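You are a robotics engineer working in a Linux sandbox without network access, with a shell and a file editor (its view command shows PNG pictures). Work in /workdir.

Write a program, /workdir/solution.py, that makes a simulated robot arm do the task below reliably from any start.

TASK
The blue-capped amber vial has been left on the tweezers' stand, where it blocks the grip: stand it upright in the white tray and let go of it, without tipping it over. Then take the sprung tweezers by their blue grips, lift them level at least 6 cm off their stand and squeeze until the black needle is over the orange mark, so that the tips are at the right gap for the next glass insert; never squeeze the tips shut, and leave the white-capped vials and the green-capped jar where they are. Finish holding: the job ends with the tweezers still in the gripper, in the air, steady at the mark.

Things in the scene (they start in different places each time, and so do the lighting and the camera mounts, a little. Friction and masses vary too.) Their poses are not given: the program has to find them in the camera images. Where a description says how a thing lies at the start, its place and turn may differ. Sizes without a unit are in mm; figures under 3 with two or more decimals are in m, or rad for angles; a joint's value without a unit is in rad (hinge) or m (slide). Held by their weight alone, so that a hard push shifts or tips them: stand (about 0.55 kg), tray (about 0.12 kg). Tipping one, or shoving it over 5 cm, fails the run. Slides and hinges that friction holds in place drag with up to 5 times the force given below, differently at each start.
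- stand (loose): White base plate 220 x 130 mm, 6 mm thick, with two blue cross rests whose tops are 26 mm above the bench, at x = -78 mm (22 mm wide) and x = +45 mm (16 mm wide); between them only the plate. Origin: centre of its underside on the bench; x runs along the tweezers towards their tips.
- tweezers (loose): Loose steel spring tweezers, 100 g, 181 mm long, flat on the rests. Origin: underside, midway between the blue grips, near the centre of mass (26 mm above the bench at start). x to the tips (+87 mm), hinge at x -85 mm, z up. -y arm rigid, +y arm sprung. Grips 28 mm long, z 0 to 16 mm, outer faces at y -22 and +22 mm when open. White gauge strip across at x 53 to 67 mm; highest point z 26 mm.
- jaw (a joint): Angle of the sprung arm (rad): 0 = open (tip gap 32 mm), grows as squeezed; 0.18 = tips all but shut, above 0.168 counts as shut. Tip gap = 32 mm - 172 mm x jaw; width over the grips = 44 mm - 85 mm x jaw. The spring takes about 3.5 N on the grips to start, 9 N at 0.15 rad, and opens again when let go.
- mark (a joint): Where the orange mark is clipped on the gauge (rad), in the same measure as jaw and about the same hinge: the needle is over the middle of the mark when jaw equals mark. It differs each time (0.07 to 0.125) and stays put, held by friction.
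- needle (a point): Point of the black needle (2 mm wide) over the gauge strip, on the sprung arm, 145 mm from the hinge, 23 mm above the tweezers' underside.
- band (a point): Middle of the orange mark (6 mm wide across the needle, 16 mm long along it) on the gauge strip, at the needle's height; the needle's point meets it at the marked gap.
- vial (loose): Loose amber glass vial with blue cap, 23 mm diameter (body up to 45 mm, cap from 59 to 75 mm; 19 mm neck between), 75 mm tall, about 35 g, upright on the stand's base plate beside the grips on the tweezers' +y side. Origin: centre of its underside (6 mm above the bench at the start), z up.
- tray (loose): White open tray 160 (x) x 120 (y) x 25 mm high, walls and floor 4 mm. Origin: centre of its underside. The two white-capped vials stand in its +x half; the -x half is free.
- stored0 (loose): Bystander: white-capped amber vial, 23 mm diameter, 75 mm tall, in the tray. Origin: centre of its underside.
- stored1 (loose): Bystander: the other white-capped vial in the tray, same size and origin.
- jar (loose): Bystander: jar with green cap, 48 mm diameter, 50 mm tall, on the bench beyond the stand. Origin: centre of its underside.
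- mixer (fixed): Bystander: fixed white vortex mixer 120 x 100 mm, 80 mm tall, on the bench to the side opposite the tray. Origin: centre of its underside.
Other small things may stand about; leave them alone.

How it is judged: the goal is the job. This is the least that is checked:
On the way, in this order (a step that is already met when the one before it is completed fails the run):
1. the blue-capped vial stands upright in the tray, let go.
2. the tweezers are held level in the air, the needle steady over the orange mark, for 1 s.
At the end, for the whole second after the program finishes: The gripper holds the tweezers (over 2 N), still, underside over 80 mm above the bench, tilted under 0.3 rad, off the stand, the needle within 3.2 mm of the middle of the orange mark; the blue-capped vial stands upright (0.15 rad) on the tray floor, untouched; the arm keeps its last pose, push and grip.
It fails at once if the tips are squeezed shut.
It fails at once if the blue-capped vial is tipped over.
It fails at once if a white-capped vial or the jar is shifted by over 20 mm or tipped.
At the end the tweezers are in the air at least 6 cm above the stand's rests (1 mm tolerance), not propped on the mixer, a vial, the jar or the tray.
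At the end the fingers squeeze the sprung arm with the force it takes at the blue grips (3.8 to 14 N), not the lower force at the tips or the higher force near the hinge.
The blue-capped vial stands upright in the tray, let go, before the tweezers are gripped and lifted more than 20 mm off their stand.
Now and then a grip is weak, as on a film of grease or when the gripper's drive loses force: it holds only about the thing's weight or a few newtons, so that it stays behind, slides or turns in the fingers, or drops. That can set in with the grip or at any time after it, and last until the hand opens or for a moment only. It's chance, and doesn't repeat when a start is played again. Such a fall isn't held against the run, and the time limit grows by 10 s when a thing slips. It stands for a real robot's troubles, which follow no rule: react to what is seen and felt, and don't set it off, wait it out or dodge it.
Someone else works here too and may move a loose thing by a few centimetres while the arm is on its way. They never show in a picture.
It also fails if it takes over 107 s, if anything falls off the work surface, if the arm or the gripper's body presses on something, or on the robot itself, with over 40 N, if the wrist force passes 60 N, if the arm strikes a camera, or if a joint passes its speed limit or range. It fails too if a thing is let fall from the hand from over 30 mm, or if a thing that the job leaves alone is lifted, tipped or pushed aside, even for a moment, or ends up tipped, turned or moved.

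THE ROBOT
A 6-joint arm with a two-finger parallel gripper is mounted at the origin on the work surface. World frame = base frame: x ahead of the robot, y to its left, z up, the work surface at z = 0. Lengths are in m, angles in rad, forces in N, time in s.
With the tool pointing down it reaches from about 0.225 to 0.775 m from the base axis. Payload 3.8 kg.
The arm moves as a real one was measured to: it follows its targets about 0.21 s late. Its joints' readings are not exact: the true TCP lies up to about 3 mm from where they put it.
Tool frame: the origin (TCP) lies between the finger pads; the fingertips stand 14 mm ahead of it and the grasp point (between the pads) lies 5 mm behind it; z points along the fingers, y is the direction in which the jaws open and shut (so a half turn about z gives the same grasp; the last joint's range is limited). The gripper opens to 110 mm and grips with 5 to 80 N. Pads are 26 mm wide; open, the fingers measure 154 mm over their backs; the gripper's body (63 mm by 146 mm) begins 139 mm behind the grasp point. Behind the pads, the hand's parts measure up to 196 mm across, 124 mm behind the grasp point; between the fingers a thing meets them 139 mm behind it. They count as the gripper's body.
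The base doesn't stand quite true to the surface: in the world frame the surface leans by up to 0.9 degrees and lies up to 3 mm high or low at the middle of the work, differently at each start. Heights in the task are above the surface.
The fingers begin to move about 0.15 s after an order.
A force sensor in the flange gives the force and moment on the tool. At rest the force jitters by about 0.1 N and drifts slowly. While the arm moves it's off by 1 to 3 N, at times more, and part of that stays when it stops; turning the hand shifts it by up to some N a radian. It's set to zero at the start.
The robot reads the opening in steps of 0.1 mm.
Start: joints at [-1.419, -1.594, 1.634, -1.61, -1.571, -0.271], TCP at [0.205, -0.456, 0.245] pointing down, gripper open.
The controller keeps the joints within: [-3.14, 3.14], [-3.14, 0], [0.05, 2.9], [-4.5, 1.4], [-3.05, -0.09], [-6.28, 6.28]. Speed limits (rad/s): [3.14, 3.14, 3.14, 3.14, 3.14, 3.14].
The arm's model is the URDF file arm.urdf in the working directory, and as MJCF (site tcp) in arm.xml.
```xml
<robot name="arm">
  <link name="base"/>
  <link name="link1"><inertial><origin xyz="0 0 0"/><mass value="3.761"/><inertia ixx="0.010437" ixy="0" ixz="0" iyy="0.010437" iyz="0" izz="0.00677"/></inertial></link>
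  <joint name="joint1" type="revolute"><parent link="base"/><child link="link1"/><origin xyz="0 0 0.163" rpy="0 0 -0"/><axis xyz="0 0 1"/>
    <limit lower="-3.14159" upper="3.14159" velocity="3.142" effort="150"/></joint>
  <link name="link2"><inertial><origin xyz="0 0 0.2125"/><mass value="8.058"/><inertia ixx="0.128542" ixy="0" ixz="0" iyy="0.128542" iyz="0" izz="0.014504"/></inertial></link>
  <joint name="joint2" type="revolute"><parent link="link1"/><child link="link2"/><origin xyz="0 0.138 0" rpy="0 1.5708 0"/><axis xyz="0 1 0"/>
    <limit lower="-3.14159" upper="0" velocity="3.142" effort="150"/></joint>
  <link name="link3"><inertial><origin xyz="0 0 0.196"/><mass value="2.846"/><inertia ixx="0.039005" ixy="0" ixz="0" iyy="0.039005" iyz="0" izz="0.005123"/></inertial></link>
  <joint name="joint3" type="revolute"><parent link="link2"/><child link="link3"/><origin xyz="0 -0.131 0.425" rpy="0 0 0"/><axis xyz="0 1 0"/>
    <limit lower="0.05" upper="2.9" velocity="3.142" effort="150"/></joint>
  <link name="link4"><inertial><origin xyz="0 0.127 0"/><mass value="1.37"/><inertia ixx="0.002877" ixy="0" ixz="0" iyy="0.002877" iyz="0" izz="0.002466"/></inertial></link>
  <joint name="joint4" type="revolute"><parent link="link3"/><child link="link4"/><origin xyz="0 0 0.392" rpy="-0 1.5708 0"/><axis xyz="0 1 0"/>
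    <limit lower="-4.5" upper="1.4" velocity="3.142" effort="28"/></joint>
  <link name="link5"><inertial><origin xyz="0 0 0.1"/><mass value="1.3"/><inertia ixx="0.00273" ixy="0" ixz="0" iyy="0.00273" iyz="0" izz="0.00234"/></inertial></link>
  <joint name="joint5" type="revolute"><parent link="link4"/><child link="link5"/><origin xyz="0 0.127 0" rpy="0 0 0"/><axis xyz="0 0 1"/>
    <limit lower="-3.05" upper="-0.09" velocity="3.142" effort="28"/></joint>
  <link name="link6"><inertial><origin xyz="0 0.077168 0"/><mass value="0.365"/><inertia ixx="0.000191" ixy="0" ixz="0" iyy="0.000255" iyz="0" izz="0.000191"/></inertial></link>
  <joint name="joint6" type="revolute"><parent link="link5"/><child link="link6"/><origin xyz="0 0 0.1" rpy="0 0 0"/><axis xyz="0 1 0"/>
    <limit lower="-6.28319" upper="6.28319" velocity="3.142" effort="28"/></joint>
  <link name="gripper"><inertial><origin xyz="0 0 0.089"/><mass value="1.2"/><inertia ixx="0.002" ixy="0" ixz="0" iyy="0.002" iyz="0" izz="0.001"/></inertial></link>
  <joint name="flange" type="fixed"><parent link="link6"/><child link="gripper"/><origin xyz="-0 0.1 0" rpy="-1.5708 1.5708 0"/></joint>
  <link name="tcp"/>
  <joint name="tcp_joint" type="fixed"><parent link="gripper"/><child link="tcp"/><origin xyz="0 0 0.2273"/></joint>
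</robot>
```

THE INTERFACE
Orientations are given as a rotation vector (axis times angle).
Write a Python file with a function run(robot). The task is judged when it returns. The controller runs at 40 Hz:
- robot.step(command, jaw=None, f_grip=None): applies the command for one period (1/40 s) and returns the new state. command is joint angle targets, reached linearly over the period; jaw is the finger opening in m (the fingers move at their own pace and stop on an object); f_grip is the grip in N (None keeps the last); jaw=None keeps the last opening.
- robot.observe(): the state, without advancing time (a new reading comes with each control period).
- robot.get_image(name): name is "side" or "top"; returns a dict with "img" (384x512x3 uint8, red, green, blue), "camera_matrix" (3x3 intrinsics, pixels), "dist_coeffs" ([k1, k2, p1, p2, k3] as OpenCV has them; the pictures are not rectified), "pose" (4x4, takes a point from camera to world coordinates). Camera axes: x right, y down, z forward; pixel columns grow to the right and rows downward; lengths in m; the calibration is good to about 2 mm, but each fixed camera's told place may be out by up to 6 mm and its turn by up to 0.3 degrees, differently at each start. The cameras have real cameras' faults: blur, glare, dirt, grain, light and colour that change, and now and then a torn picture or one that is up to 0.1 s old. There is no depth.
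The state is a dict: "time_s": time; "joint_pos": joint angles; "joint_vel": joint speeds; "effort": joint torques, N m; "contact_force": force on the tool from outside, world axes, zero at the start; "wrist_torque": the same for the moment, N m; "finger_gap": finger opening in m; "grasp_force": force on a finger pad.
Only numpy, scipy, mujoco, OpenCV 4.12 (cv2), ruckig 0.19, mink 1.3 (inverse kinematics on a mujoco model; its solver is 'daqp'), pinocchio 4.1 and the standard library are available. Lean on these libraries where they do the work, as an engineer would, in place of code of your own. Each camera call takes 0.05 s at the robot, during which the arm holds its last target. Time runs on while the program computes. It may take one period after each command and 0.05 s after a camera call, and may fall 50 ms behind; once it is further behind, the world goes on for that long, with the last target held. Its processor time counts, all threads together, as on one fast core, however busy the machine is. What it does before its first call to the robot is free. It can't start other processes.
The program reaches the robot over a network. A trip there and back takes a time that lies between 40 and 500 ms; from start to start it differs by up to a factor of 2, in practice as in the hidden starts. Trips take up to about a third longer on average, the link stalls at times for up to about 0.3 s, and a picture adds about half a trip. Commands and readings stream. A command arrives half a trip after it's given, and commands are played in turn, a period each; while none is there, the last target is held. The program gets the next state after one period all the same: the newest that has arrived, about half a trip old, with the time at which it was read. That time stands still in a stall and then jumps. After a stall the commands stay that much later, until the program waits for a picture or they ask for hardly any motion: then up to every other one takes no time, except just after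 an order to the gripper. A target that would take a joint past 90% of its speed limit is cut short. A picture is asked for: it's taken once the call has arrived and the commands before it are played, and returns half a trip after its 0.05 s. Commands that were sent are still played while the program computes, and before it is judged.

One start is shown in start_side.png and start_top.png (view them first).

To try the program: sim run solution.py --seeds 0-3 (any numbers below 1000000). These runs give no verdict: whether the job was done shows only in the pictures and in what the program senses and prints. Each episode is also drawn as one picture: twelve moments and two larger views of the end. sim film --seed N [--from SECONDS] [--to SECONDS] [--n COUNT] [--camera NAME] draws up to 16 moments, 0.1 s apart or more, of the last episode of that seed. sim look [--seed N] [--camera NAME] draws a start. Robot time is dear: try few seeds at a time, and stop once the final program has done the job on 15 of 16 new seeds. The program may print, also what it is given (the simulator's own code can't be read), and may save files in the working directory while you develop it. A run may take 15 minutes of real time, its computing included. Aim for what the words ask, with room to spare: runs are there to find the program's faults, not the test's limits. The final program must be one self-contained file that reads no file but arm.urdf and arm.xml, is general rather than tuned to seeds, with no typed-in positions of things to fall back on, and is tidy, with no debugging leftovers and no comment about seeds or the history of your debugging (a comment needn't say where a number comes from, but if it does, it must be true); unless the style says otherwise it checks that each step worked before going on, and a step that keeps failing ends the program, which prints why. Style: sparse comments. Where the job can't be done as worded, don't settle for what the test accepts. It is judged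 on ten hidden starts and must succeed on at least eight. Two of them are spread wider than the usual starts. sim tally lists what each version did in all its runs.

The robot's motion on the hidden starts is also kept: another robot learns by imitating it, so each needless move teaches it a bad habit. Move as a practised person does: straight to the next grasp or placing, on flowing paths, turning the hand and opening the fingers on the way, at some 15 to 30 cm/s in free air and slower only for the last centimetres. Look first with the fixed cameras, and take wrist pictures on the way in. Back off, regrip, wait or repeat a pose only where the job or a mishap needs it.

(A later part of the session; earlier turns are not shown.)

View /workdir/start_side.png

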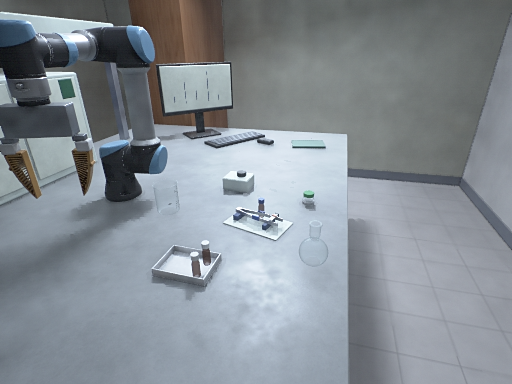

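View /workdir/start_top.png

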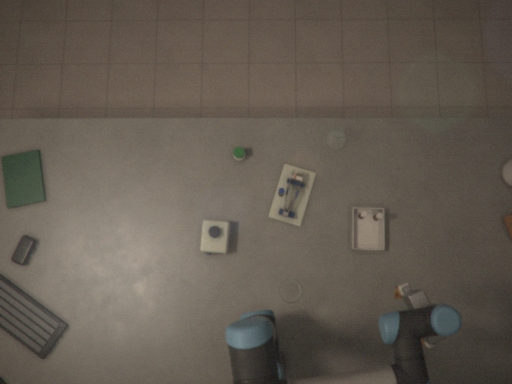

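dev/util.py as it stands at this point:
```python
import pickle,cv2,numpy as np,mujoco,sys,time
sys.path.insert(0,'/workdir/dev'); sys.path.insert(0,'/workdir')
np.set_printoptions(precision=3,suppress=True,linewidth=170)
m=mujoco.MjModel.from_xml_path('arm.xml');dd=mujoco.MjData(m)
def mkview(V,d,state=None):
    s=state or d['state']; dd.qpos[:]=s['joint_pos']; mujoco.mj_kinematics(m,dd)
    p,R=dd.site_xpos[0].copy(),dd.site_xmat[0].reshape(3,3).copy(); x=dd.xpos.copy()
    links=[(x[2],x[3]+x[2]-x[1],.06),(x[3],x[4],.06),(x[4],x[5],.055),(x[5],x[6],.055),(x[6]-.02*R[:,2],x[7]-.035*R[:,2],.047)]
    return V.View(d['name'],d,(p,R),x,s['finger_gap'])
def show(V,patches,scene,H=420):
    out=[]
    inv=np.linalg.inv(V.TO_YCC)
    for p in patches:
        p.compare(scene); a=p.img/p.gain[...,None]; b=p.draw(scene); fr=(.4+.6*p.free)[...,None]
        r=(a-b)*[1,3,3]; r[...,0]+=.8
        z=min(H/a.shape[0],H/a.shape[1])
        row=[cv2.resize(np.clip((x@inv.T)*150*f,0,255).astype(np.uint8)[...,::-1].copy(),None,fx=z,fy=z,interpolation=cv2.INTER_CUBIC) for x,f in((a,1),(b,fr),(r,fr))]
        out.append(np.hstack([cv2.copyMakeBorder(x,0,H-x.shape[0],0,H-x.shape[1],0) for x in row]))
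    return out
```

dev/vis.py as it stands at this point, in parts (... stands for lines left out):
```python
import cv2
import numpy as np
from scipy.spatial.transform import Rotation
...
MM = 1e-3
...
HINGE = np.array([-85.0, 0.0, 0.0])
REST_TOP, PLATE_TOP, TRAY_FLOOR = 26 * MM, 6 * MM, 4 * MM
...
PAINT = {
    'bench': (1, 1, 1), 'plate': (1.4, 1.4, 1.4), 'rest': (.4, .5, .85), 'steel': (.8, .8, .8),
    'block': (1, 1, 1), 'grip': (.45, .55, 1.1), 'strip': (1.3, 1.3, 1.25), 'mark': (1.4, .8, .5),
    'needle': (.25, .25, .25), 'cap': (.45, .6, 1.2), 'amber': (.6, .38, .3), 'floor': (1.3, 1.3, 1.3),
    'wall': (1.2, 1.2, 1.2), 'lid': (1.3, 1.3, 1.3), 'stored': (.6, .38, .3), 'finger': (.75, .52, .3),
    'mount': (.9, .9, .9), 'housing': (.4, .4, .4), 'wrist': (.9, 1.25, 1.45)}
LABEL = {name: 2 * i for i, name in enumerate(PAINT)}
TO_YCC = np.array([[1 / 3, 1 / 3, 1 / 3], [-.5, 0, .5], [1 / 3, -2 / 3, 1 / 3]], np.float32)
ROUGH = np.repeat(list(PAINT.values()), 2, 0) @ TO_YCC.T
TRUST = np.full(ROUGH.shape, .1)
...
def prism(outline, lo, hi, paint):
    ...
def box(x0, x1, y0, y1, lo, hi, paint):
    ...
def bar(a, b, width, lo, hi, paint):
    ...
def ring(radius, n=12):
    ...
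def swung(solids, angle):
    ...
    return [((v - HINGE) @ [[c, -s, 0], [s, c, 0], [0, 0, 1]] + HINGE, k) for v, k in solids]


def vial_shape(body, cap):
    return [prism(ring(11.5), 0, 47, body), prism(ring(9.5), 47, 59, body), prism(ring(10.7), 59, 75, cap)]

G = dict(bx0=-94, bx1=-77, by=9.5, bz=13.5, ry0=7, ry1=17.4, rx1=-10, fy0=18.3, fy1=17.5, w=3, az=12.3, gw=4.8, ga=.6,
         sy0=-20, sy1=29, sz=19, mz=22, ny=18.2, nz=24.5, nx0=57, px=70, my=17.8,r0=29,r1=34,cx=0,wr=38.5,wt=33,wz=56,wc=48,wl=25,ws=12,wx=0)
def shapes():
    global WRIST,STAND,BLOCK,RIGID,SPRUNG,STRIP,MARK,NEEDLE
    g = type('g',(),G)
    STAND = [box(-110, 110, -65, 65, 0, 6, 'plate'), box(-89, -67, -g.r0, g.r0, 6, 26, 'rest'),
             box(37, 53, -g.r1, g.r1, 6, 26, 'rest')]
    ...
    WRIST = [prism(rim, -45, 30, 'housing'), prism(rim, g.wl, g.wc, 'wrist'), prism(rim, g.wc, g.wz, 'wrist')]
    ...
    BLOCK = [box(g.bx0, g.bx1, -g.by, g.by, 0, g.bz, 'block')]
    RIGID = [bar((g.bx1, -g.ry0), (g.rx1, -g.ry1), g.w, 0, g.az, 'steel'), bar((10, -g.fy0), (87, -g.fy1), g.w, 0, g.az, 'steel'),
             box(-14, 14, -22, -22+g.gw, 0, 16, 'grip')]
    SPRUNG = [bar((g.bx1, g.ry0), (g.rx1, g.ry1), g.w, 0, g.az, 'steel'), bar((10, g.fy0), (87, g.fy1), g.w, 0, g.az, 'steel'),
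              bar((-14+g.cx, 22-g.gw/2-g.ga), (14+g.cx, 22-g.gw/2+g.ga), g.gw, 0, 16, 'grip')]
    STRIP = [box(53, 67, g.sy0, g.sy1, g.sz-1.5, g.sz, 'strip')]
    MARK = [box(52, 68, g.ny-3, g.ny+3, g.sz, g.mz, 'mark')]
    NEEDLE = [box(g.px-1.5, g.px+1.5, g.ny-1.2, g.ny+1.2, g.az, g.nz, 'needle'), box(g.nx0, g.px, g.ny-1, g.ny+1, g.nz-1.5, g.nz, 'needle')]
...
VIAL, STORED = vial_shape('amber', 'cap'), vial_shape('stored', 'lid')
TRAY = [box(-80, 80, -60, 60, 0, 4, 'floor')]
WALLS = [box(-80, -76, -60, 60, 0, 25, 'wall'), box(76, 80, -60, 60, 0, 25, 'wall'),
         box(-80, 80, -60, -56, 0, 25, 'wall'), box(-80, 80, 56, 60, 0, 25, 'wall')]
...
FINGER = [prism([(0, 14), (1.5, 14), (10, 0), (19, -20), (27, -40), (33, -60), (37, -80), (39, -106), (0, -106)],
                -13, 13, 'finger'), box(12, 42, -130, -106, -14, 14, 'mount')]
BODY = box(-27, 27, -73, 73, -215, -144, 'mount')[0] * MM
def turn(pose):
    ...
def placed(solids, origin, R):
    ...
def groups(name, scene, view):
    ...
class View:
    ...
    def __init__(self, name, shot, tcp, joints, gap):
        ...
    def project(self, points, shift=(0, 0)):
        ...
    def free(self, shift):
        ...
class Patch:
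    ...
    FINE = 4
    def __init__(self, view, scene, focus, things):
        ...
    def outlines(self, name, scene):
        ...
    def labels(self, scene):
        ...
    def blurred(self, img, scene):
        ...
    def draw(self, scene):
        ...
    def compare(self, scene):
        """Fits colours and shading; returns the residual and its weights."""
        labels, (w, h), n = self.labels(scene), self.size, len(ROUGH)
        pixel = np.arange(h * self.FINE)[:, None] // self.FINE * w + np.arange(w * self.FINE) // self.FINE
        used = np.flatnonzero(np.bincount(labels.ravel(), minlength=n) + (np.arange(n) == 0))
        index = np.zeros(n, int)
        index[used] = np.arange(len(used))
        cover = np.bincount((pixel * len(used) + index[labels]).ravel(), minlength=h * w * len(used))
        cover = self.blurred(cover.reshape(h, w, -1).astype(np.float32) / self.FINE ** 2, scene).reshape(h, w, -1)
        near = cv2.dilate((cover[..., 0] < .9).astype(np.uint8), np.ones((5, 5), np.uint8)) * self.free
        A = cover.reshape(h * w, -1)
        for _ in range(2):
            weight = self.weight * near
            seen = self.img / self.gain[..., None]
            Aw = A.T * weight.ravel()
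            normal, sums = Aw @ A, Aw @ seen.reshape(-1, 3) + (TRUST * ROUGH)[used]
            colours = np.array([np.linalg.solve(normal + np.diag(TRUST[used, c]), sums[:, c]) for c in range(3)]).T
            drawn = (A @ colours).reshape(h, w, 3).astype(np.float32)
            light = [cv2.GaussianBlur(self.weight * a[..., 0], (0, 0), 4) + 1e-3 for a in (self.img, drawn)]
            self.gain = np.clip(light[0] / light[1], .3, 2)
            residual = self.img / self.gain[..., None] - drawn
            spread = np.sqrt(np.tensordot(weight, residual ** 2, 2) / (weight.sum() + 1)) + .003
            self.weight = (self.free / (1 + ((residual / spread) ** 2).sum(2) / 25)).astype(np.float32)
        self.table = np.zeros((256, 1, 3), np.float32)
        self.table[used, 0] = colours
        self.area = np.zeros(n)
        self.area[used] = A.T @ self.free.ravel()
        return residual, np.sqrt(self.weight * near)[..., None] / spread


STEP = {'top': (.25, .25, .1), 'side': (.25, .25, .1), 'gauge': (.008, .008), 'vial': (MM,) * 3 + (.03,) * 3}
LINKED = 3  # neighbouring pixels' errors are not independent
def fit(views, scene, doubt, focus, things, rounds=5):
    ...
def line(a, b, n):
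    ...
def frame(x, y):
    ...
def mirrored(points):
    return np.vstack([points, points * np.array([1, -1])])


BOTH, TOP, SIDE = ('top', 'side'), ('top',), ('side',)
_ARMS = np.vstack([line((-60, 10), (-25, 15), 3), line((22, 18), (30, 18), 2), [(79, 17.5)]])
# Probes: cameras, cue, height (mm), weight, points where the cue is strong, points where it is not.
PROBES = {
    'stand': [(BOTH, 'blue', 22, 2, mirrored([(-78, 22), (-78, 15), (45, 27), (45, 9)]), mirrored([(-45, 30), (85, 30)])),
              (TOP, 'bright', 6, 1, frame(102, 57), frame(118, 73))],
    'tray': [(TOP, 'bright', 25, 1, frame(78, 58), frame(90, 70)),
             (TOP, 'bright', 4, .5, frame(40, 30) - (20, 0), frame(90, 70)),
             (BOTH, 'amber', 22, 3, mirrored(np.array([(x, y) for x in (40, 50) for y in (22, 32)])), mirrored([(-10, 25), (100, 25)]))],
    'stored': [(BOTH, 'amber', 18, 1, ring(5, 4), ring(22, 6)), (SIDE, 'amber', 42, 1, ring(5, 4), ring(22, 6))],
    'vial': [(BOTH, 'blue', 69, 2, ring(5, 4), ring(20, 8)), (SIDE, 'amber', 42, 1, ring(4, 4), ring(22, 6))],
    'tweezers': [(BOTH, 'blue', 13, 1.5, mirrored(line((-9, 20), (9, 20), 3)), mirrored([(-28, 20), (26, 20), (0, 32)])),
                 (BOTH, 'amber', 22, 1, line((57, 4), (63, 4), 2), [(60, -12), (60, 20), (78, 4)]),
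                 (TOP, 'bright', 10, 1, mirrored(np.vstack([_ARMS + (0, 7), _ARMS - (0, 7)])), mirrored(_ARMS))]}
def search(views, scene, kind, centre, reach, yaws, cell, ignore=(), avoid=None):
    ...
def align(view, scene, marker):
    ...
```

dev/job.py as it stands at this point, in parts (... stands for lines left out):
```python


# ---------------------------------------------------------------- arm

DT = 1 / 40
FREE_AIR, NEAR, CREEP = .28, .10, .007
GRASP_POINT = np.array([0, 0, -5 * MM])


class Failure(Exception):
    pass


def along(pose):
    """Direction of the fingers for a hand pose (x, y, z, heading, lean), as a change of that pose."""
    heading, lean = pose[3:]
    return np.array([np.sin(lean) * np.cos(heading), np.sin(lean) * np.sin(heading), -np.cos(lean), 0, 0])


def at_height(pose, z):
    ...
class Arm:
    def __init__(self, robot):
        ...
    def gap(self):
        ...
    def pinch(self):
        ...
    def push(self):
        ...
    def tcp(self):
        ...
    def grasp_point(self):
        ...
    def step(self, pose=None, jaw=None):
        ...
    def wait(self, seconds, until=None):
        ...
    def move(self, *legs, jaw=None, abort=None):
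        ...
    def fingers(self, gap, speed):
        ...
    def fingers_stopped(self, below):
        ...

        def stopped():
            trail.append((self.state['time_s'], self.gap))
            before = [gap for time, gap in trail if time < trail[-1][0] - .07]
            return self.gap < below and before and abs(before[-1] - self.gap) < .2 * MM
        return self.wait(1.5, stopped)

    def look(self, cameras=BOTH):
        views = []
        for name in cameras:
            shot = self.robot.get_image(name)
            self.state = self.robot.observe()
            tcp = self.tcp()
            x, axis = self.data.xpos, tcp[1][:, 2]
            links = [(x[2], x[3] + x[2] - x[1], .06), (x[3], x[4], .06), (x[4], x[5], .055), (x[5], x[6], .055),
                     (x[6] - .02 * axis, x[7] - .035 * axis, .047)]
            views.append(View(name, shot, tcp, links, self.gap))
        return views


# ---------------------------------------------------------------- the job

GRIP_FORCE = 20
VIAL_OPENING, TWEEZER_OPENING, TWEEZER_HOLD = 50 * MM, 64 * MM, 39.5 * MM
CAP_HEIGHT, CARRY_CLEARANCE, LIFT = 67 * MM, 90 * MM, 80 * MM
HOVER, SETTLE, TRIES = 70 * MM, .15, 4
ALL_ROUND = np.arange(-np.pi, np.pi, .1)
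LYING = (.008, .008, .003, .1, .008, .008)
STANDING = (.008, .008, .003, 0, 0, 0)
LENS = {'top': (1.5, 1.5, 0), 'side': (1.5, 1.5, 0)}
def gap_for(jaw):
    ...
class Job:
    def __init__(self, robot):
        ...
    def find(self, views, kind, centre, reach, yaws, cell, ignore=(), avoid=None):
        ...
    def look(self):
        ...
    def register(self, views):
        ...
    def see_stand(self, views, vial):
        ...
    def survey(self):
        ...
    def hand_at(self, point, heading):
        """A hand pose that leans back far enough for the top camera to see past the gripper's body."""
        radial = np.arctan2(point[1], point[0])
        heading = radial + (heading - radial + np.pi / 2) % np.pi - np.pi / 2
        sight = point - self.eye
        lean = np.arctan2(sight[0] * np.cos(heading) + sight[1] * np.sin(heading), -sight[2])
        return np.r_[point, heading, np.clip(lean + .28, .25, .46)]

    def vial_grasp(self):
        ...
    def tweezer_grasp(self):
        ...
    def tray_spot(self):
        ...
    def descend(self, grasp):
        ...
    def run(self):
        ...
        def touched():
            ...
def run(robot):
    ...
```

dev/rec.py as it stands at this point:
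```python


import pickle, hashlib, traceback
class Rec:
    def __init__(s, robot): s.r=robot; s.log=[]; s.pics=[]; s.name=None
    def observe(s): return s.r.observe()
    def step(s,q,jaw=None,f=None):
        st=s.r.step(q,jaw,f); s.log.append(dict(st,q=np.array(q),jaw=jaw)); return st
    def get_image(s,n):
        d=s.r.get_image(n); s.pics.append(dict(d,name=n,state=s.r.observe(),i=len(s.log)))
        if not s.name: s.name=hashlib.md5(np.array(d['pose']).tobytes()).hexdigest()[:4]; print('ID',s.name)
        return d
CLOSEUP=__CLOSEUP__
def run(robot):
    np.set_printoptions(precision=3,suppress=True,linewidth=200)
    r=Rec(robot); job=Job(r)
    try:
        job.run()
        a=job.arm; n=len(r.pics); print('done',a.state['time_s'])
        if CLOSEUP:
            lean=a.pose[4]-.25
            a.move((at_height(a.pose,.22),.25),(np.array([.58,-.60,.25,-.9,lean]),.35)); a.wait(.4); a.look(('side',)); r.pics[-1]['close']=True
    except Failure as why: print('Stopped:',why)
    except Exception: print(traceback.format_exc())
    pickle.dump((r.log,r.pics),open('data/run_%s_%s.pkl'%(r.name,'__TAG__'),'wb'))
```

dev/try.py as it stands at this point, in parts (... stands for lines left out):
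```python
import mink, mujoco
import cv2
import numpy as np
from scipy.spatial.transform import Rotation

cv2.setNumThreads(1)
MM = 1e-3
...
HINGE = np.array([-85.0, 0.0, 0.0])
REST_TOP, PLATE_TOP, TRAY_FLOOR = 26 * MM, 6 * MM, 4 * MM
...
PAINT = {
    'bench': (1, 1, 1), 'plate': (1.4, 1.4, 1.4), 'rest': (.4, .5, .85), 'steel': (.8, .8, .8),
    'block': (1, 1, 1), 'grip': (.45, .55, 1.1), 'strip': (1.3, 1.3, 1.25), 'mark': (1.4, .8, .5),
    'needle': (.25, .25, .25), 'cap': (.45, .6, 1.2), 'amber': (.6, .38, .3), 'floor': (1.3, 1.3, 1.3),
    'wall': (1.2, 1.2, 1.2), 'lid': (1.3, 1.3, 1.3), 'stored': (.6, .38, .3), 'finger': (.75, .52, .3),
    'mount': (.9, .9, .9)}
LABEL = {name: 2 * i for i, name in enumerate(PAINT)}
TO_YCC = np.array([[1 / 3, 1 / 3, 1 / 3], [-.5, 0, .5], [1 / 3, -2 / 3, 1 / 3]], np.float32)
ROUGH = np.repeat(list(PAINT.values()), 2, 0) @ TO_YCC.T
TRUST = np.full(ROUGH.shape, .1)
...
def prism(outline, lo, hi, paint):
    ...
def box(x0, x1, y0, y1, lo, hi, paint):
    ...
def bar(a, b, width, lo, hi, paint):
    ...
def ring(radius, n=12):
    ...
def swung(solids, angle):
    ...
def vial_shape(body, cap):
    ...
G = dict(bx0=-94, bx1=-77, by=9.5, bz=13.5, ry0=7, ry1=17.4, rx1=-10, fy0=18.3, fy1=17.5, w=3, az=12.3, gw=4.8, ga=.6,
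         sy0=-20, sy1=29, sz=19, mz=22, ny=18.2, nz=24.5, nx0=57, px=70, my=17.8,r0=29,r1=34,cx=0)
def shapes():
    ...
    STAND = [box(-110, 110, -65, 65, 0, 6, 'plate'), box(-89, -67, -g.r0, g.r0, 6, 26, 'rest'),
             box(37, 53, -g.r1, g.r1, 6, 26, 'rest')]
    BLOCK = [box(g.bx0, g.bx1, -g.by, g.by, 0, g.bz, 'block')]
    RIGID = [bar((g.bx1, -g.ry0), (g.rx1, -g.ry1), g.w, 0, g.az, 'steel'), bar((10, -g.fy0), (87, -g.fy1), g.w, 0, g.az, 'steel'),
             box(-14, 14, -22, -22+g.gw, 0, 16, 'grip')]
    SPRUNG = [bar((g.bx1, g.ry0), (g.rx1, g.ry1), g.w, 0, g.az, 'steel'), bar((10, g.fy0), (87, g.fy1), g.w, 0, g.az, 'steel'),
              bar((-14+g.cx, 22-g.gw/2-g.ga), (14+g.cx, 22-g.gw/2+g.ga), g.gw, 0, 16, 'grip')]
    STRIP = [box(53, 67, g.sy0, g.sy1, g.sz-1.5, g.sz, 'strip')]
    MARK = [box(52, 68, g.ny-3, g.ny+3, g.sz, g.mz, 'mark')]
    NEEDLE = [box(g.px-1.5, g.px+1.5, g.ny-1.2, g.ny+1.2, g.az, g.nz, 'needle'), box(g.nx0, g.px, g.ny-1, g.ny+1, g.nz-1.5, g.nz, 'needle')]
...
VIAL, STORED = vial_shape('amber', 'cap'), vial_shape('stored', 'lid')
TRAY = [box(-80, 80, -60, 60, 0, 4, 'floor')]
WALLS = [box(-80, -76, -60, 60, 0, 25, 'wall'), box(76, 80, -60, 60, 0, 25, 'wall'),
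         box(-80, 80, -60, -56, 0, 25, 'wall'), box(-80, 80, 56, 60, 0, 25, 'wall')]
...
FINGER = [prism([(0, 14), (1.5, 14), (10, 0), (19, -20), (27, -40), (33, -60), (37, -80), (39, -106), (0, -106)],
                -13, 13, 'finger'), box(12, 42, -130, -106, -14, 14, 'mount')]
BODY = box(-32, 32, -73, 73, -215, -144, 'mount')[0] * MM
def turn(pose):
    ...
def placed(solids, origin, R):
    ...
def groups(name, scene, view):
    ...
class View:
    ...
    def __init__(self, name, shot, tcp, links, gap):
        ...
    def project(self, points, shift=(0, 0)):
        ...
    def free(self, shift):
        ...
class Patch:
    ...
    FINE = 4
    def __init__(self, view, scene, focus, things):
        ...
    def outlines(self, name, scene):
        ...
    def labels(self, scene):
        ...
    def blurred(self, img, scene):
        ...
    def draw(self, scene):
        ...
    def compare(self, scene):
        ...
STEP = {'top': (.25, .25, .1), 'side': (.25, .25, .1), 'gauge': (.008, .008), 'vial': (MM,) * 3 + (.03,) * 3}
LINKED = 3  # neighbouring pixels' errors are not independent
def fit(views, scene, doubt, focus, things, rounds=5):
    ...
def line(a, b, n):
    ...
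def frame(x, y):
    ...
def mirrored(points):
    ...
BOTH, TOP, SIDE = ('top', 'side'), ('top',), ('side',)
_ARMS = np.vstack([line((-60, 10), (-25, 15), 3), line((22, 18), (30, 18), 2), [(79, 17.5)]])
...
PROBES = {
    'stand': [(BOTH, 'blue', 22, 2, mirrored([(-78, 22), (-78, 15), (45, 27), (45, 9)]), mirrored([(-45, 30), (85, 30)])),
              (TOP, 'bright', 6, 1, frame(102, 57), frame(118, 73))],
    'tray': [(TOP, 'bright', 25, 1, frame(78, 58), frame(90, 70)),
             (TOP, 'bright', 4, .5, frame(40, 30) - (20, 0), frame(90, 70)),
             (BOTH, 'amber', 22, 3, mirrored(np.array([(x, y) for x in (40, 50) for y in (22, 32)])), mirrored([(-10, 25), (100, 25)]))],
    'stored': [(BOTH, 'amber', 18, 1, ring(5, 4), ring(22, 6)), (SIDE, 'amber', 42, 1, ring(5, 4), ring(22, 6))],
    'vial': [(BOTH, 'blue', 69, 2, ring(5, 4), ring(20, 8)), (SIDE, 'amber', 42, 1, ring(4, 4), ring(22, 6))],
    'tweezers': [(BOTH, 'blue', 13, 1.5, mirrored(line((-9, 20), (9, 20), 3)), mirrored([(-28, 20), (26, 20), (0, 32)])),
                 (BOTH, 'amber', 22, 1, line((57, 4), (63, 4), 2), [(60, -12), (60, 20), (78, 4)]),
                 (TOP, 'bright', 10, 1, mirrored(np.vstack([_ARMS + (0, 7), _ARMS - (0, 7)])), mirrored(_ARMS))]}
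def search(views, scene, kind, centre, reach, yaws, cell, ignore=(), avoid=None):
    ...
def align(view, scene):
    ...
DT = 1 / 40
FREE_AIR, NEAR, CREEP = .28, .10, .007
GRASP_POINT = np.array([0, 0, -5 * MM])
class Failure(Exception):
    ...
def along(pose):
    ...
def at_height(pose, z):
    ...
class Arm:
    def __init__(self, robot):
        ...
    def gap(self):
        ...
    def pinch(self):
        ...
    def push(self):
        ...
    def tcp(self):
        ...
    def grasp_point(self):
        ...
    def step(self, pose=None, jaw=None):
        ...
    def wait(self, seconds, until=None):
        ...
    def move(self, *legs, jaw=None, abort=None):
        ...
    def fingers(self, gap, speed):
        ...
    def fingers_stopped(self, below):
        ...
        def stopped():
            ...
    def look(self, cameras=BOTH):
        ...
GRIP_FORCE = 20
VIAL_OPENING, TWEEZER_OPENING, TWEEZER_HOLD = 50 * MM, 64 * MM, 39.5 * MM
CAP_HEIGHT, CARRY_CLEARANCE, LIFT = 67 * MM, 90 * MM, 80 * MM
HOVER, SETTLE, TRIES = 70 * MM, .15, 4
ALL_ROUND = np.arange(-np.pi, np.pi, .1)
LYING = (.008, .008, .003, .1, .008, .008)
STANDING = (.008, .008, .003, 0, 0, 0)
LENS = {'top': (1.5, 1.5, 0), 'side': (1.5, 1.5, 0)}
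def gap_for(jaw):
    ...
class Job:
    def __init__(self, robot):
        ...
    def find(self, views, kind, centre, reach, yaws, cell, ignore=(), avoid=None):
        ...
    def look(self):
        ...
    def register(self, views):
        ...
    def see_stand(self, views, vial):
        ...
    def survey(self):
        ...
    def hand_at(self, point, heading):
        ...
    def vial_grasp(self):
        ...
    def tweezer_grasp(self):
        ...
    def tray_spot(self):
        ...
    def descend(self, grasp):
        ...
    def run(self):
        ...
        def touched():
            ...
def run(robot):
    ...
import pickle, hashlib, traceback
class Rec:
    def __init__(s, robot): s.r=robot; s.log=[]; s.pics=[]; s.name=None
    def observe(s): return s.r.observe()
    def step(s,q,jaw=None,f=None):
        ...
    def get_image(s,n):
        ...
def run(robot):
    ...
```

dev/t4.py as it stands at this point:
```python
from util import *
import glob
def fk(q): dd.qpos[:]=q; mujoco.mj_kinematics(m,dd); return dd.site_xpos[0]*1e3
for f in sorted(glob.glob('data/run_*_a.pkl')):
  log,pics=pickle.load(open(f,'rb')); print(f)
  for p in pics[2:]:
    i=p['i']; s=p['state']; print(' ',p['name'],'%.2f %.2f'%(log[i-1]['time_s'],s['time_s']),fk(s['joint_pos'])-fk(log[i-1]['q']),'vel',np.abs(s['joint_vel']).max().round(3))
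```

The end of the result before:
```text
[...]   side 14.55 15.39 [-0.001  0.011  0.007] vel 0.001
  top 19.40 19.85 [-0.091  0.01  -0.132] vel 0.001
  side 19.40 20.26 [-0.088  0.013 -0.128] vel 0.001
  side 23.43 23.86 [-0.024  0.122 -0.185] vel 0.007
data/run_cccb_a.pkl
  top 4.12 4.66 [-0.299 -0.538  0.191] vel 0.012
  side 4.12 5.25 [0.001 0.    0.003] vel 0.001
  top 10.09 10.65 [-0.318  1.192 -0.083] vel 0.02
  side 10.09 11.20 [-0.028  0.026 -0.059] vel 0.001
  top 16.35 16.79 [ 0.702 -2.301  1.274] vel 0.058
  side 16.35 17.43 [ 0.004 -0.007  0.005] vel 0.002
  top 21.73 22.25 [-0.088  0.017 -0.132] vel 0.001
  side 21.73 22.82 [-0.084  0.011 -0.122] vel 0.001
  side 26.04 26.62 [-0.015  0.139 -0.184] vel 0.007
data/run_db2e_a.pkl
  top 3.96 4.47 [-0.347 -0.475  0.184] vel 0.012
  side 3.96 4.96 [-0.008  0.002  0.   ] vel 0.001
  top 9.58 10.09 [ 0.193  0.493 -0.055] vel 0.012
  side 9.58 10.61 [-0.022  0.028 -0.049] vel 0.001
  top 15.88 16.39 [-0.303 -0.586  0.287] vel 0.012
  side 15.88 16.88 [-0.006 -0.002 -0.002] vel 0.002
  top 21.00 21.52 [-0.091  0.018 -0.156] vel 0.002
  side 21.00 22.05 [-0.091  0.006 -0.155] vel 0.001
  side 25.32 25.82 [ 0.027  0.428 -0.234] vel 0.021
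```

```bash
cd /workdir; python - <<'E'
s=open('dev/vis.py').read()
s=s.replace("wr=38.5,wt=33,wz=56,wc=48,wl=25,ws=12,wx=0","wr=38,wt=33,wz=54,wc=49,wl=24,ws=17,wx=0")
s=s.replace("""        self.area = np.zeros(n)
        self.area[used] = A.T @ self.free.ravel()
""","""        self.area = np.zeros(n)
        self.area[used] = A.T @ self.free.ravel()
""")
s=s.replace("""STEP = {""","""def tint(patches, paint):
    \"\"\"How strongly a paint shows its expected colour in the view that shows it best (about 1 if it is there).\"\"\"
    faces = slice(LABEL[paint], LABEL[paint] + 2)
    return max(p.area[faces] @ p.table[faces, 0, 1] / (p.area[faces].sum() + 3) / ROUGH[faces][0, 1] for p in patches)


STEP = {""")
s=s.replace("    'stored': [(BOTH, 'amber', 18, 1, ring(5, 4), ring(22, 6)), (SIDE, 'amber', 42, 1, ring(5, 4), ring(22, 6))],\n","")
open('dev/vis.py','w').write(s)
s=open('dev/job.py').read()
arm=s[:s.index("# ---------------------------------------------------------------- the job")]
arm=arm.replace("""class Failure(Exception):
    pass


""","")
i=arm.index("            tcp = self.tcp()\n"); j=arm.index("        return views")
arm=arm[:i]+"            views.append(View(name, shot, self.tcp(), self.data.xpos, self.gap))\n"+arm[j:]
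arm=arm.replace("""    def look(self, cameras=BOTH):
        views = []""","""    def look(self, cameras=BOTH, settle=.35):
        self.wait(settle)
        views = []""")
arm=arm.replace("""GRASP_POINT = np.array([0, 0, -5 * MM])
""","""GRASP_POINT = np.array([0, 0, -5 * MM])
GRIP_FORCE = 15
UP = np.array([0, 0, 1., 0, 0])
""").replace(".28, .10, .007",".28, .10, .005")
open('dev/arm.py','w').write(arm.rstrip()+'\n')
E
cat > dev/scene.py <<'E'


# ---------------------------------------------------------------- scene

WORK_AREA = np.array([.52, 0, 0]), (.3, .6)
ALL_ROUND = np.arange(-np.pi, np.pi, .1)
FLAT = (.008, .008, .003, .1, .008, .008)
ASKEW = (.008, .008, .008, .1, .15, .15)
UPRIGHT = (.008, .008, .002, 0, 0, 0)
MARK_RANGE = .07, .125


class Scene(dict):
    """Poses (x, y, z, yaw, pitch, roll), the gauge (jaw, mark) and each camera's (pixel shift, blur)."""

    def __init__(self):
        super().__init__(top=np.array([0, 0, 1.25]), side=np.array([0, 0, .7]), gauge=np.array([0, np.mean(MARK_RANGE)]))
        self.readings = []

    def local(self, name, point):
        return (point[:3] - self[name][:3]) @ turn(self[name])

    def support(self, point, margin=0.):
        """Height of the highest of bench, tray floor, plate and rests within margin of a point."""
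        x, y, _ = self.local('stand', point)
        if abs(y) < .034 + margin and (abs(x + .078) < .011 + margin or abs(x - .045) < .008 + margin):
            return self['stand'][2] + REST_TOP
        if abs(x) < .11 + margin and abs(y) < .065 + margin:
            return self['stand'][2] + PLATE_TOP
        return self['tray'][2] + TRAY_FLOOR if self.in_tray(point) else self['stand'][2]

    def in_tray(self, point):
        return np.all(abs(self.local('tray', point)[:2]) < (.07, .05))

    def mark(self):
        marks, spreads = np.array(self.readings).T
        return np.clip(np.average(marks, weights=spreads ** -2), *MARK_RANGE)

    def register(self, views, first=False):
        """Corrects each camera's calibration by what it sees of the arm."""
        for view in views:
            marker = 'wrist' if view.name == 'top' else 'hand'
            if first:
                align(view, self, marker)
            fit([view], self, {view.name: (1, 1, 0)}, [marker], [marker])

    def survey(self, views):
        self.register(views, first=True)
        self['stand'], stand = search(views[:1], self, 'stand', *WORK_AREA, ALL_ROUND, .008)
        fit(views, self, {'stand': (.01, .01, .004, .1, 0, 0)}, ['stand'], ['stand'], 3)
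        self['tray'], tray = search(views, self, 'tray', *WORK_AREA, ALL_ROUND, .007, avoid=(self['stand'], .12))
        return stand > .15 and tray > .25 and self.see_stand(views, with_vial=True)

    def see_stand(self, views, with_vial, dropped=False):
        """Finds the stand and the tweezers again, with the vial if it is among them, and reads the mark."""
        yaws = self['stand'][3] + np.arange(-.4, .41, .05)
        self['stand'], score = search(views, self, 'stand', self['stand'], .07, yaws, .004, ['hand'])
        fit(views, self, {'stand': FLAT}, ['stand'], ['stand', 'hand'], 2)
        stand, doubt = self['stand'], {'stand': FLAT, 'tweezers': ASKEW if dropped else FLAT}
        others = ['hand', 'stand']
        if with_vial:
            self['vial'], _ = search(views, self, 'vial', stand[:3] + (0, 0, PLATE_TOP), .14, [0], .002, others)
            self['vial'][2] = min(self.support(self['vial']), stand[2] + PLATE_TOP)
            others, doubt['vial'] = others + ['vial'], UPRIGHT
        heights, reach, swing = ((REST_TOP, 16 * MM, PLATE_TOP), .09, 1.6) if dropped else ((REST_TOP,), .05, .5)
        yaws = stand[3] + np.arange(-swing, swing, .04)
        self['tweezers'], _ = max((search(views, self, 'tweezers', stand[:3] + (0, 0, z), reach, yaws, .002, others)
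                                   for z in heights), key=lambda found: found[1])
        self['gauge'][:] = 0, np.mean(MARK_RANGE)
        patches, spread = fit(views, self, {**doubt, 'gauge': (0, .02)}, list(doubt), others + ['tweezers'], 8 if dropped else 4)
        if tint(patches, 'mark') > .2 and not dropped:
            self.readings.append((self['gauge'][1], spread['gauge', 1]))
        return score > .1 and tint(patches, 'grip') > .2 and (not with_vial or tint(patches, 'cap') > .3)

    def see_vial(self, views, centre, reach):
        """Looks for the vial standing upright."""
        others = ['hand', 'stand', 'tweezers']
        self['vial'], _ = search(views, self, 'vial', centre, reach, [0], .003, others)
        self['vial'][2] = self.support(self['vial'])
        patches, _ = fit(views, self, {'vial': UPRIGHT}, ['vial'], others + ['tray', 'vial'])
        return tint(patches, 'cap') > .3

    def see_tray(self, views, vial):
        """Finds the tray again, and how the vial hangs in the fingers."""
        self['vial'] = np.r_[vial, 0, 0, 0]
        yaws = self['tray'][3] + np.arange(-.4, .41, .05)
        self['tray'], score = search(views, self, 'tray', self['tray'], .07, yaws, .003, ['hand', 'vial'])
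        fit(views, self, {'tray': (.005, .005, .003, .05, 0, 0)}, ['tray'], ['tray', 'hand', 'vial'], 4)
        fit(views, self, {'vial': (.003, .002, .008, 0, .1, .03)}, ['vial'], ['tray', 'hand', 'vial'], 8)
        return score > .2

    def see_held_tweezers(self, views, expected, jaw):
        self['tweezers'], self['gauge'][:] = expected.copy(), (jaw, self.mark())
        things = ['stand', 'tweezers', 'hand']
        fit(views, self, {'tweezers': (.003, .003, .006, .04, .1, .03)}, ['tweezers'], things, 6)
        return fit(views, self, {'tweezers': (.002, .002, .002, .02, .02, .01), 'gauge': (.01, .01)}, ['tweezers'], things, 3)
E
cat > dev/job.py <<'E'


# ---------------------------------------------------------------- the job

VIAL_OPENING, TWEEZER_OPENING, TWEEZER_HOLD = 50 * MM, 64 * MM, 39.5 * MM
CAP_HEIGHT = 68 * MM
CARRY_HEIGHT = CAP_HEIGHT + 90 * MM  # the vial's foot clears the stored vials
FINGER_DEPTH, HOVER, LIFT = 23 * MM, 70 * MM, 80 * MM
TRIES = 4


class Failure(Exception):
    pass


def gap_for(jaw):
    return (43.5 - 91 * jaw) * MM


class Job:
    def __init__(self, robot):
        self.scene = Scene()
        self.arm = Arm(robot)

    def run(self):
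        self.see('the stand, vial, tweezers and tray', self.survey, settle=0)
        self.repeat('stand the vial in the tray', self.move_vial)
        self.repeat('hold the tweezers at the mark', self.hold_tweezers)

    def repeat(self, what, attempt):
        for count in range(TRIES):
            trouble = attempt(count > 0)
            if not trouble:
                return
            print(f'{self.arm.state["time_s"]:.1f} s: {trouble}')
        raise Failure(f'could not {what} in {TRIES} tries')

    def see(self, what, find, settle=.35):
        for _ in range(3):
            views = self.arm.look(settle=settle)
            if find(views):
                return views
            settle = 0
        raise Failure(f'cannot see {what}')

    def survey(self, views):
        self.top_camera = views[0].eye
        return self.scene.survey(views)

    def hand_at(self, point, heading):
        """A hand pose that leans back far enough for the top camera to see past the gripper's body."""
        radial = np.arctan2(point[1], point[0])
        heading = radial + (heading - radial + np.pi / 2) % np.pi - np.pi / 2
        sight = point - self.top_camera
        lean = np.arctan2(sight[0] * np.cos(heading) + sight[1] * np.sin(heading), -sight[2])
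        return np.r_[point, heading, np.clip(lean + .28, .25, .46)]

    def travel(self, goal, jaw):
        """Goes to a pose, keeping above the things on the bench."""
        start = self.arm.pose
        legs = []
        if np.linalg.norm((goal - start)[:2]) > .07:
            high = max(.13, goal[2])
            if start[2] < high - .01:
                start = start + (high - start[2]) / along(start)[2] * along(start)
                legs.append((start, .2))
            legs.append((at_height(goal + .2 * (start - goal), max(high, goal[2] + .4 * (start[2] - goal[2]))), FREE_AIR))
        self.arm.move(*legs, (goal, FREE_AIR if legs else .15), jaw=jaw)

    def reach(self, what, grasp, find, opening):
        """Looks from just above a thing, following it if it has been moved, then lowers the open fingers round it."""
        def located(views):
            self.scene.register(views)
            return find(views)
        for _ in range(TRIES):
            aim = grasp()
            self.travel(aim - HOVER * along(aim), opening)
            self.see(what, located)
            goal = grasp()
            if np.linalg.norm((goal - aim)[:3]) < .02:
                self.arm.move((goal - .045 * along(goal), .15), (goal, NEAR))
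                return goal
        raise Failure(f'{what} will not stay in one place')

    def vial_grasp(self):
        return self.hand_at(self.scene['vial'][:3] + (0, 0, CAP_HEIGHT), self.scene['stand'][3])

    def tray_spot(self):
        tray = self.scene['tray']
        return tray[:3] + turn(tray) @ (-35 * MM, 0, TRAY_FLOOR)

    def move_vial(self, again):
        arm, scene = self.arm, self.scene
        if again:
            self.see('the vial standing upright', lambda views: scene.see_vial(views, WORK_AREA[0] + (0, 0, 3 * MM), WORK_AREA[1]))
            if scene.in_tray(scene['vial']):
                return None
            find = lambda views: scene.see_vial(views, scene['vial'], .06)
        else:
            find = lambda views: scene.see_stand(views, with_vial=True)
        grasp = self.reach('the vial', self.vial_grasp, find, VIAL_OPENING)

        arm.fingers(12 * MM, .07)
        arm.fingers_stopped(below=30 * MM)
        lost = lambda: arm.gap < 15 * MM
        if lost() or arm.pinch < GRIP_FORCE / 2:
            arm.fingers(VIAL_OPENING, .1)
            self.travel(grasp - HOVER * along(grasp), VIAL_OPENING)
            return 'no firm grip on the vial'

        over = np.r_[self.tray_spot()[:2], scene['tray'][2] + CARRY_HEIGHT, grasp[3:]]
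        if arm.move((at_height(grasp, over[2]), .2), (over, FREE_AIR), abort=lost):
            def located(views):
                scene.register(views)
                return lost() or scene.see_tray(views, arm.grasp_point() - (0, 0, CAP_HEIGHT))
            self.see('the tray', located)
        if lost() or not self.set_down(lost):
            arm.step(jaw=VIAL_OPENING)
            return 'the vial slipped out of the fingers'
        return None

    def set_down(self, lost):
        """Lowers the vial until the tray bears it and lets go."""
        arm, scene = self.arm, self.scene
        hang = scene['vial'][:3] - arm.grasp_point()
        slid = hang[2] < -CAP_HEIGHT - 3 * MM
        place = np.r_[self.tray_spot() - (*hang[:2], hang[2] - 3 * MM if slid else -CAP_HEIGHT), arm.pose[3:]]
        unloaded, pushes = arm.push, []

        def borne():
            pushes.append(arm.push - unloaded)
            return np.mean(pushes[-3:]) > 3 and arm.grasp_point()[2] < place[2] + .01

        arm.move((at_height(place, arm.pose[2] - .01), .15), (place + .012 * UP, .18), (place - .5 * MM * UP, .05), abort=lost)
        if not arm.wait(1, lambda: borne() or arm.grasp_point()[2] < place[2]) or not borne():
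            while not (borne() or lost()) and arm.pose[2] > place[2] - 10 * MM:
                arm.step(arm.pose - CREEP * DT * UP)
        if lost():
            return False
        rest = at_height(place, max(arm.grasp_point()[2], arm.pose[2]))
        for pose in np.linspace(arm.pose, rest, 5)[1:]:
            arm.step(pose)
        arm.fingers(VIAL_OPENING, .1)
        arm.wait(.1)
        scene['vial'] = np.r_[self.tray_spot(), 0, 0, 0]
        return True

    def tweezer_grasp(self):
        pose = self.scene['tweezers']
        R = turn(pose)
        point = pose[:3] + R @ (-1.5 * MM, 0, 12 * MM)
        under = max(self.scene.support(point + R @ (0, y, 0), .014) for y in (-.03, .03))
        point[2] = max(point[2], under + FINGER_DEPTH + 2 * MM)
        return self.hand_at(point, pose[3])

    def hold_tweezers(self, again):
        arm, scene = self.arm, self.scene

        def find(views):
            if not scene.see_stand(views, with_vial=False, dropped=again):
                return False
            return again or scene.see_vial(views, scene['vial'], .05) and scene.in_tray(scene['vial'])
        grasp = self.reach('the tweezers, with the vial upright in the tray', self.tweezer_grasp, find, TWEEZER_OPENING)

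        arm.fingers(TWEEZER_HOLD, .06)
        arm.fingers_stopped(below=47 * MM)
        lost = lambda: arm.pinch < .5
        weak = lambda: arm.gap > arm.jaw + 1.5 * MM or arm.pinch < 3.8
        if weak() or arm.pinch > 9:
            arm.fingers(TWEEZER_OPENING, .08)
            return 'no proper grip on the tweezers'

        held = at_height(grasp, scene['stand'][2] + REST_TOP + 12 * MM + LIFT)
        trouble = 'the tweezers slipped out of the fingers'
        if arm.move((held, .15), abort=lost):
            trouble = self.squeeze(scene['tweezers'] + np.r_[(held - grasp)[:3], 0, 0, 0], weak)
        if trouble:
            if not lost():
                arm.move((grasp + .015 * UP, .15), (grasp, .06), jaw=TWEEZER_HOLD, abort=lost)
            arm.fingers(TWEEZER_OPENING, .08)
        return trouble

    def squeeze(self, expected, weak):
        arm, scene = self.arm, self.scene
        mark = scene.mark()
        arm.fingers(gap_for(mark), .015)
        views = arm.look()
        arm.fingers_stopped(below=47 * MM)
        if weak():
            return 'the grip on the tweezers gave way'
        scene.see_held_tweezers(views, expected, mark)
        if arm.wait(1, weak):
            return 'the grip on the tweezers gave way'
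        return None


def run(robot):
    try:
        Job(robot).run()
    except Failure as why:
        print('Stopped:', why)
E
python - <<'E'
s=open('/workdir/dev/rec.py').read()
s=s.replace("CLOSEUP=__CLOSEUP__","""CLOSEUP=__CLOSEUP__
def _trace(name,keys):
    f=getattr(Scene,name)
    def g(self,*a,**k):
        r=f(self,*a,**k); print(' ',name,r if isinstance(r,(bool,np.bool_)) else '',*['%s %s'%(n,np.round(self[n]*(1 if n in('top','side') else 1e3),1)) for n in keys if n in self]); return r
    setattr(Scene,name,g)
_trace('see_stand',['tweezers','vial','gauge']);_trace('see_vial',['vial']);_trace('see_tray',['tray','vial']);_trace('see_held_tweezers',['tweezers','gauge'])
""")
s=s.replace("print('done',a.state['time_s'])","print('done',a.state['time_s'],'mark %.4f gap %.1f pinch %.1f'%(job.scene.mark(),a.gap*1e3,a.pinch))")
s=s.replace("a.wait(.4); a.look(('side',))","a.look(('side',))")
open('/workdir/dev/rec.py','w').write(s)
E
cat > dev/mk.sh <<'E'
#!/bin/bash
(echo "import mink, mujoco"; cat dev/vis.py dev/scene.py dev/arm.py dev/job.py) > dev/sol.py
(cat dev/sol.py; sed "s/__TAG__/$1/; s/__CLOSEUP__/$2/" dev/rec.py) > dev/try.py
E
dev/mk.sh b True
cat > dev/rp.py <<'E'
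from util import *
import sol as V, glob
of,os_,ot=V.fit,V.search,V.tint
def search(*a,**k):
    r=os_(*a,**k); print('[%s %.2f]'%(a[2],r[1]),end=' '); return r
def tint(p,n):
    r=ot(p,n); print('<%s %.2f>'%(n,r),end=' '); return r
V.search=search;V.tint=tint
for f in sorted(glob.glob(sys.argv[1])):
    log,pics=pickle.load(open(f,'rb')); vs=[mkview(V,d) for d in pics]; sc=V.Scene(); print(f)
    T=time.time()
    def P(r,*ks):
        global T
        print(r,'%.2fs'%(time.time()-T),'\n    ',sc['top'][:2],sc['side'][:2],*[(sc[k]*1e3).round(1) for k in ks]); T=time.time()
    P(sc.survey(vs[:2]),'tweezers','vial','gauge')
    sc.register(vs[2:4]); P(sc.see_stand(vs[2:4],True),'tweezers','vial','gauge')
    sc.register(vs[4:6]); g=vs[5].tcp[0]+vs[5].tcp[1]@V.GRASP_POINT; r=sc.see_tray(vs[4:6],g-(0,0,.067)); sc['h']=sc['vial']-np.r_[g,0,0,0]; P(r,'tray','h')
    sc.register(vs[6:8]); P(sc.see_stand(vs[6:8],False),'tweezers','gauge')
    P(sc.see_vial(vs[6:8],sc['tray'][:3]+(-.035,0,.004),.05),'vial')
    sc.see_held_tweezers(vs[8:10],sc['tweezers']+(0,0,.08,0,0,0),sc.mark()); P('','tweezers','gauge')
E
export OMP_NUM_THREADS=1 OPENBLAS_NUM_THREADS=1; python dev/rp.py 'data/run_*_a.pkl'
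```

```text
data/run_8817_a.pkl
[stand 0.55] [tray 0.67] [stand 0.75] [vial 0.54] [tweezers 0.47] <mark 0.74> <grip 0.63> <cap 0.89> True 0.97s 
     [-6.957  1.953] [ 0.169 -0.511] [541.7  20.5  26.1  74.    2.2  14.2] [544.5  63.6   5.3   0.    0.    0. ] [  0.  102.9]
[stand 0.53] [vial 0.54] [tweezers 0.35] <mark 0.47> <grip 0.57> <cap 0.63> True 0.53s 
     [-3.756  3.418] [-0.01  -0.026] [545.5  32.3  24.6  51.5   5.5  19. ] [545.6  73.9   4.    0.    0.    0. ] [ 0.  94.2]
[tray 0.67] True 0.37s 
     [-2.328  3.385] [0.632 0.257] [562.6 391.6  -2.2 -18.5   0.    0. ] [ -1.1  -3.5 -62.9   0.   33.3  10.1]
[stand 0.29] [tweezers 0.29] <mark 0.32> <grip 0.32> True 0.43s 
     [-5.072  2.59 ] [0.15  0.207] [543.2  28.1  25.3  56.5   3.5  17.8] [ 0.  95.4]
[vial 0.50] <cap 0.49> True 0.06s 
     [-5.072  2.59 ] [0.15  0.207] [529.9 382.3   3.5   0.    0.    0. ]
 0.21s 
     [-5.072  2.59 ] [0.15  0.207] [541.5  30.9 106.5  60.2   3.5  23.2] [ 92.7 101. ]
data/run_cccb_a.pkl
[stand 0.62] [tray 0.66] [stand 0.80] [vial 0.58] [tweezers 0.38] <mark 0.49> <grip 0.57> <cap 0.72> True 0.61s 
     [-2.944 -2.942] [1.579 0.109] [ 542.    58.4   30.4 -343.1    4.8    2.8] [547.4 100.4   9.    0.    0.    0. ] [  0.  112.5]
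[stand 0.55] [vial 0.59] [tweezers 0.21] <mark 0.50> <grip 0.14> False 0.52s 
     [ 0.25  -1.788] [ 0.624 -0.632] [543.8  38.6  27.6 166.8  -6.9 -10.2] [549.3 111.    4.9   0.    0.    0. ] [  0.  111.4]
[tray 0.47] True 0.34s 
     [-3.779 -1.865] [ 0.848 -0.757] [ 668.4 -275.2   -1.8   35.9    0.     0. ] [ -0.7   0.6 -66.    0.  -28.1  -9.7]
[stand 0.47] [tweezers 0.35] <mark 0.54> <grip 0.46> True 0.37s 
     [-0.376 -2.089] [ 0.656 -0.641] [ 544.3   68.9   22.7 -355.9   -4.3   14.1] [  0.  108.3]
[vial 0.62] <cap 0.73> True 0.09s 
     [-0.376 -2.089] [ 0.656 -0.641] [ 635.8 -269.9   -0.9    0.     0.     0. ]
 0.20s 
     [-0.376 -2.089] [ 0.656 -0.641] [ 546.    75.7  102.3 -300.7  -15.4   36.9] [100.8 103.1]
data/run_db2e_a.pkl
[stand 0.41] [tray 0.59] [stand 0.54] [vial 0.41] [tweezers 0.35] <mark 0.30> <grip 0.29> <cap 0.46> True 0.59s 
     [-3.658 -1.238] [-1.028 -1.96 ] [ 648.1   69.6   27.9 -391.4   -0.7    5.7] [605.4  50.2   7.1   0.    0.    0. ] [  0.  110.8]
[stand 0.33] [vial 0.40] [tweezers 0.31] <mark 0.30> <grip 0.31> <cap 0.40> True 0.74s 
     [-0.413 -0.131] [-0.288 -1.136] [ 645.5   83.3   25.  -409.4   -4.7    9.5] [600.7  60.    6.1   0.    0.    0. ] [  0.  106.6]
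[tray 0.53] True 0.27s 
     [-3.255 -1.693] [-0.825 -1.257] [ 499.4 -273.3   -0.3  -48.2    0.     0. ] [ -1.5   1.2 -66.6   0.   20.2   8. ]
[stand 0.32] [tweezers 0.28] <mark 0.27> <grip 0.23> True 0.41s 
     [0.102 0.031] [-0.323 -1.098] [ 645.6   85.1   24.5 -419.3   -3.5   14.1] [ 0.  97.3]
[vial 0.55] <cap 0.48> True 0.07s 
     [0.102 0.031] [-0.323 -1.098] [ 464.1 -265.6    2.5    0.     0.     0. ]
 0.27s 
     [0.102 0.031] [-0.323 -1.098] [ 646.4   89.7  105.1 -338.3   -2.9   25.6] [103.6  98.6]
```

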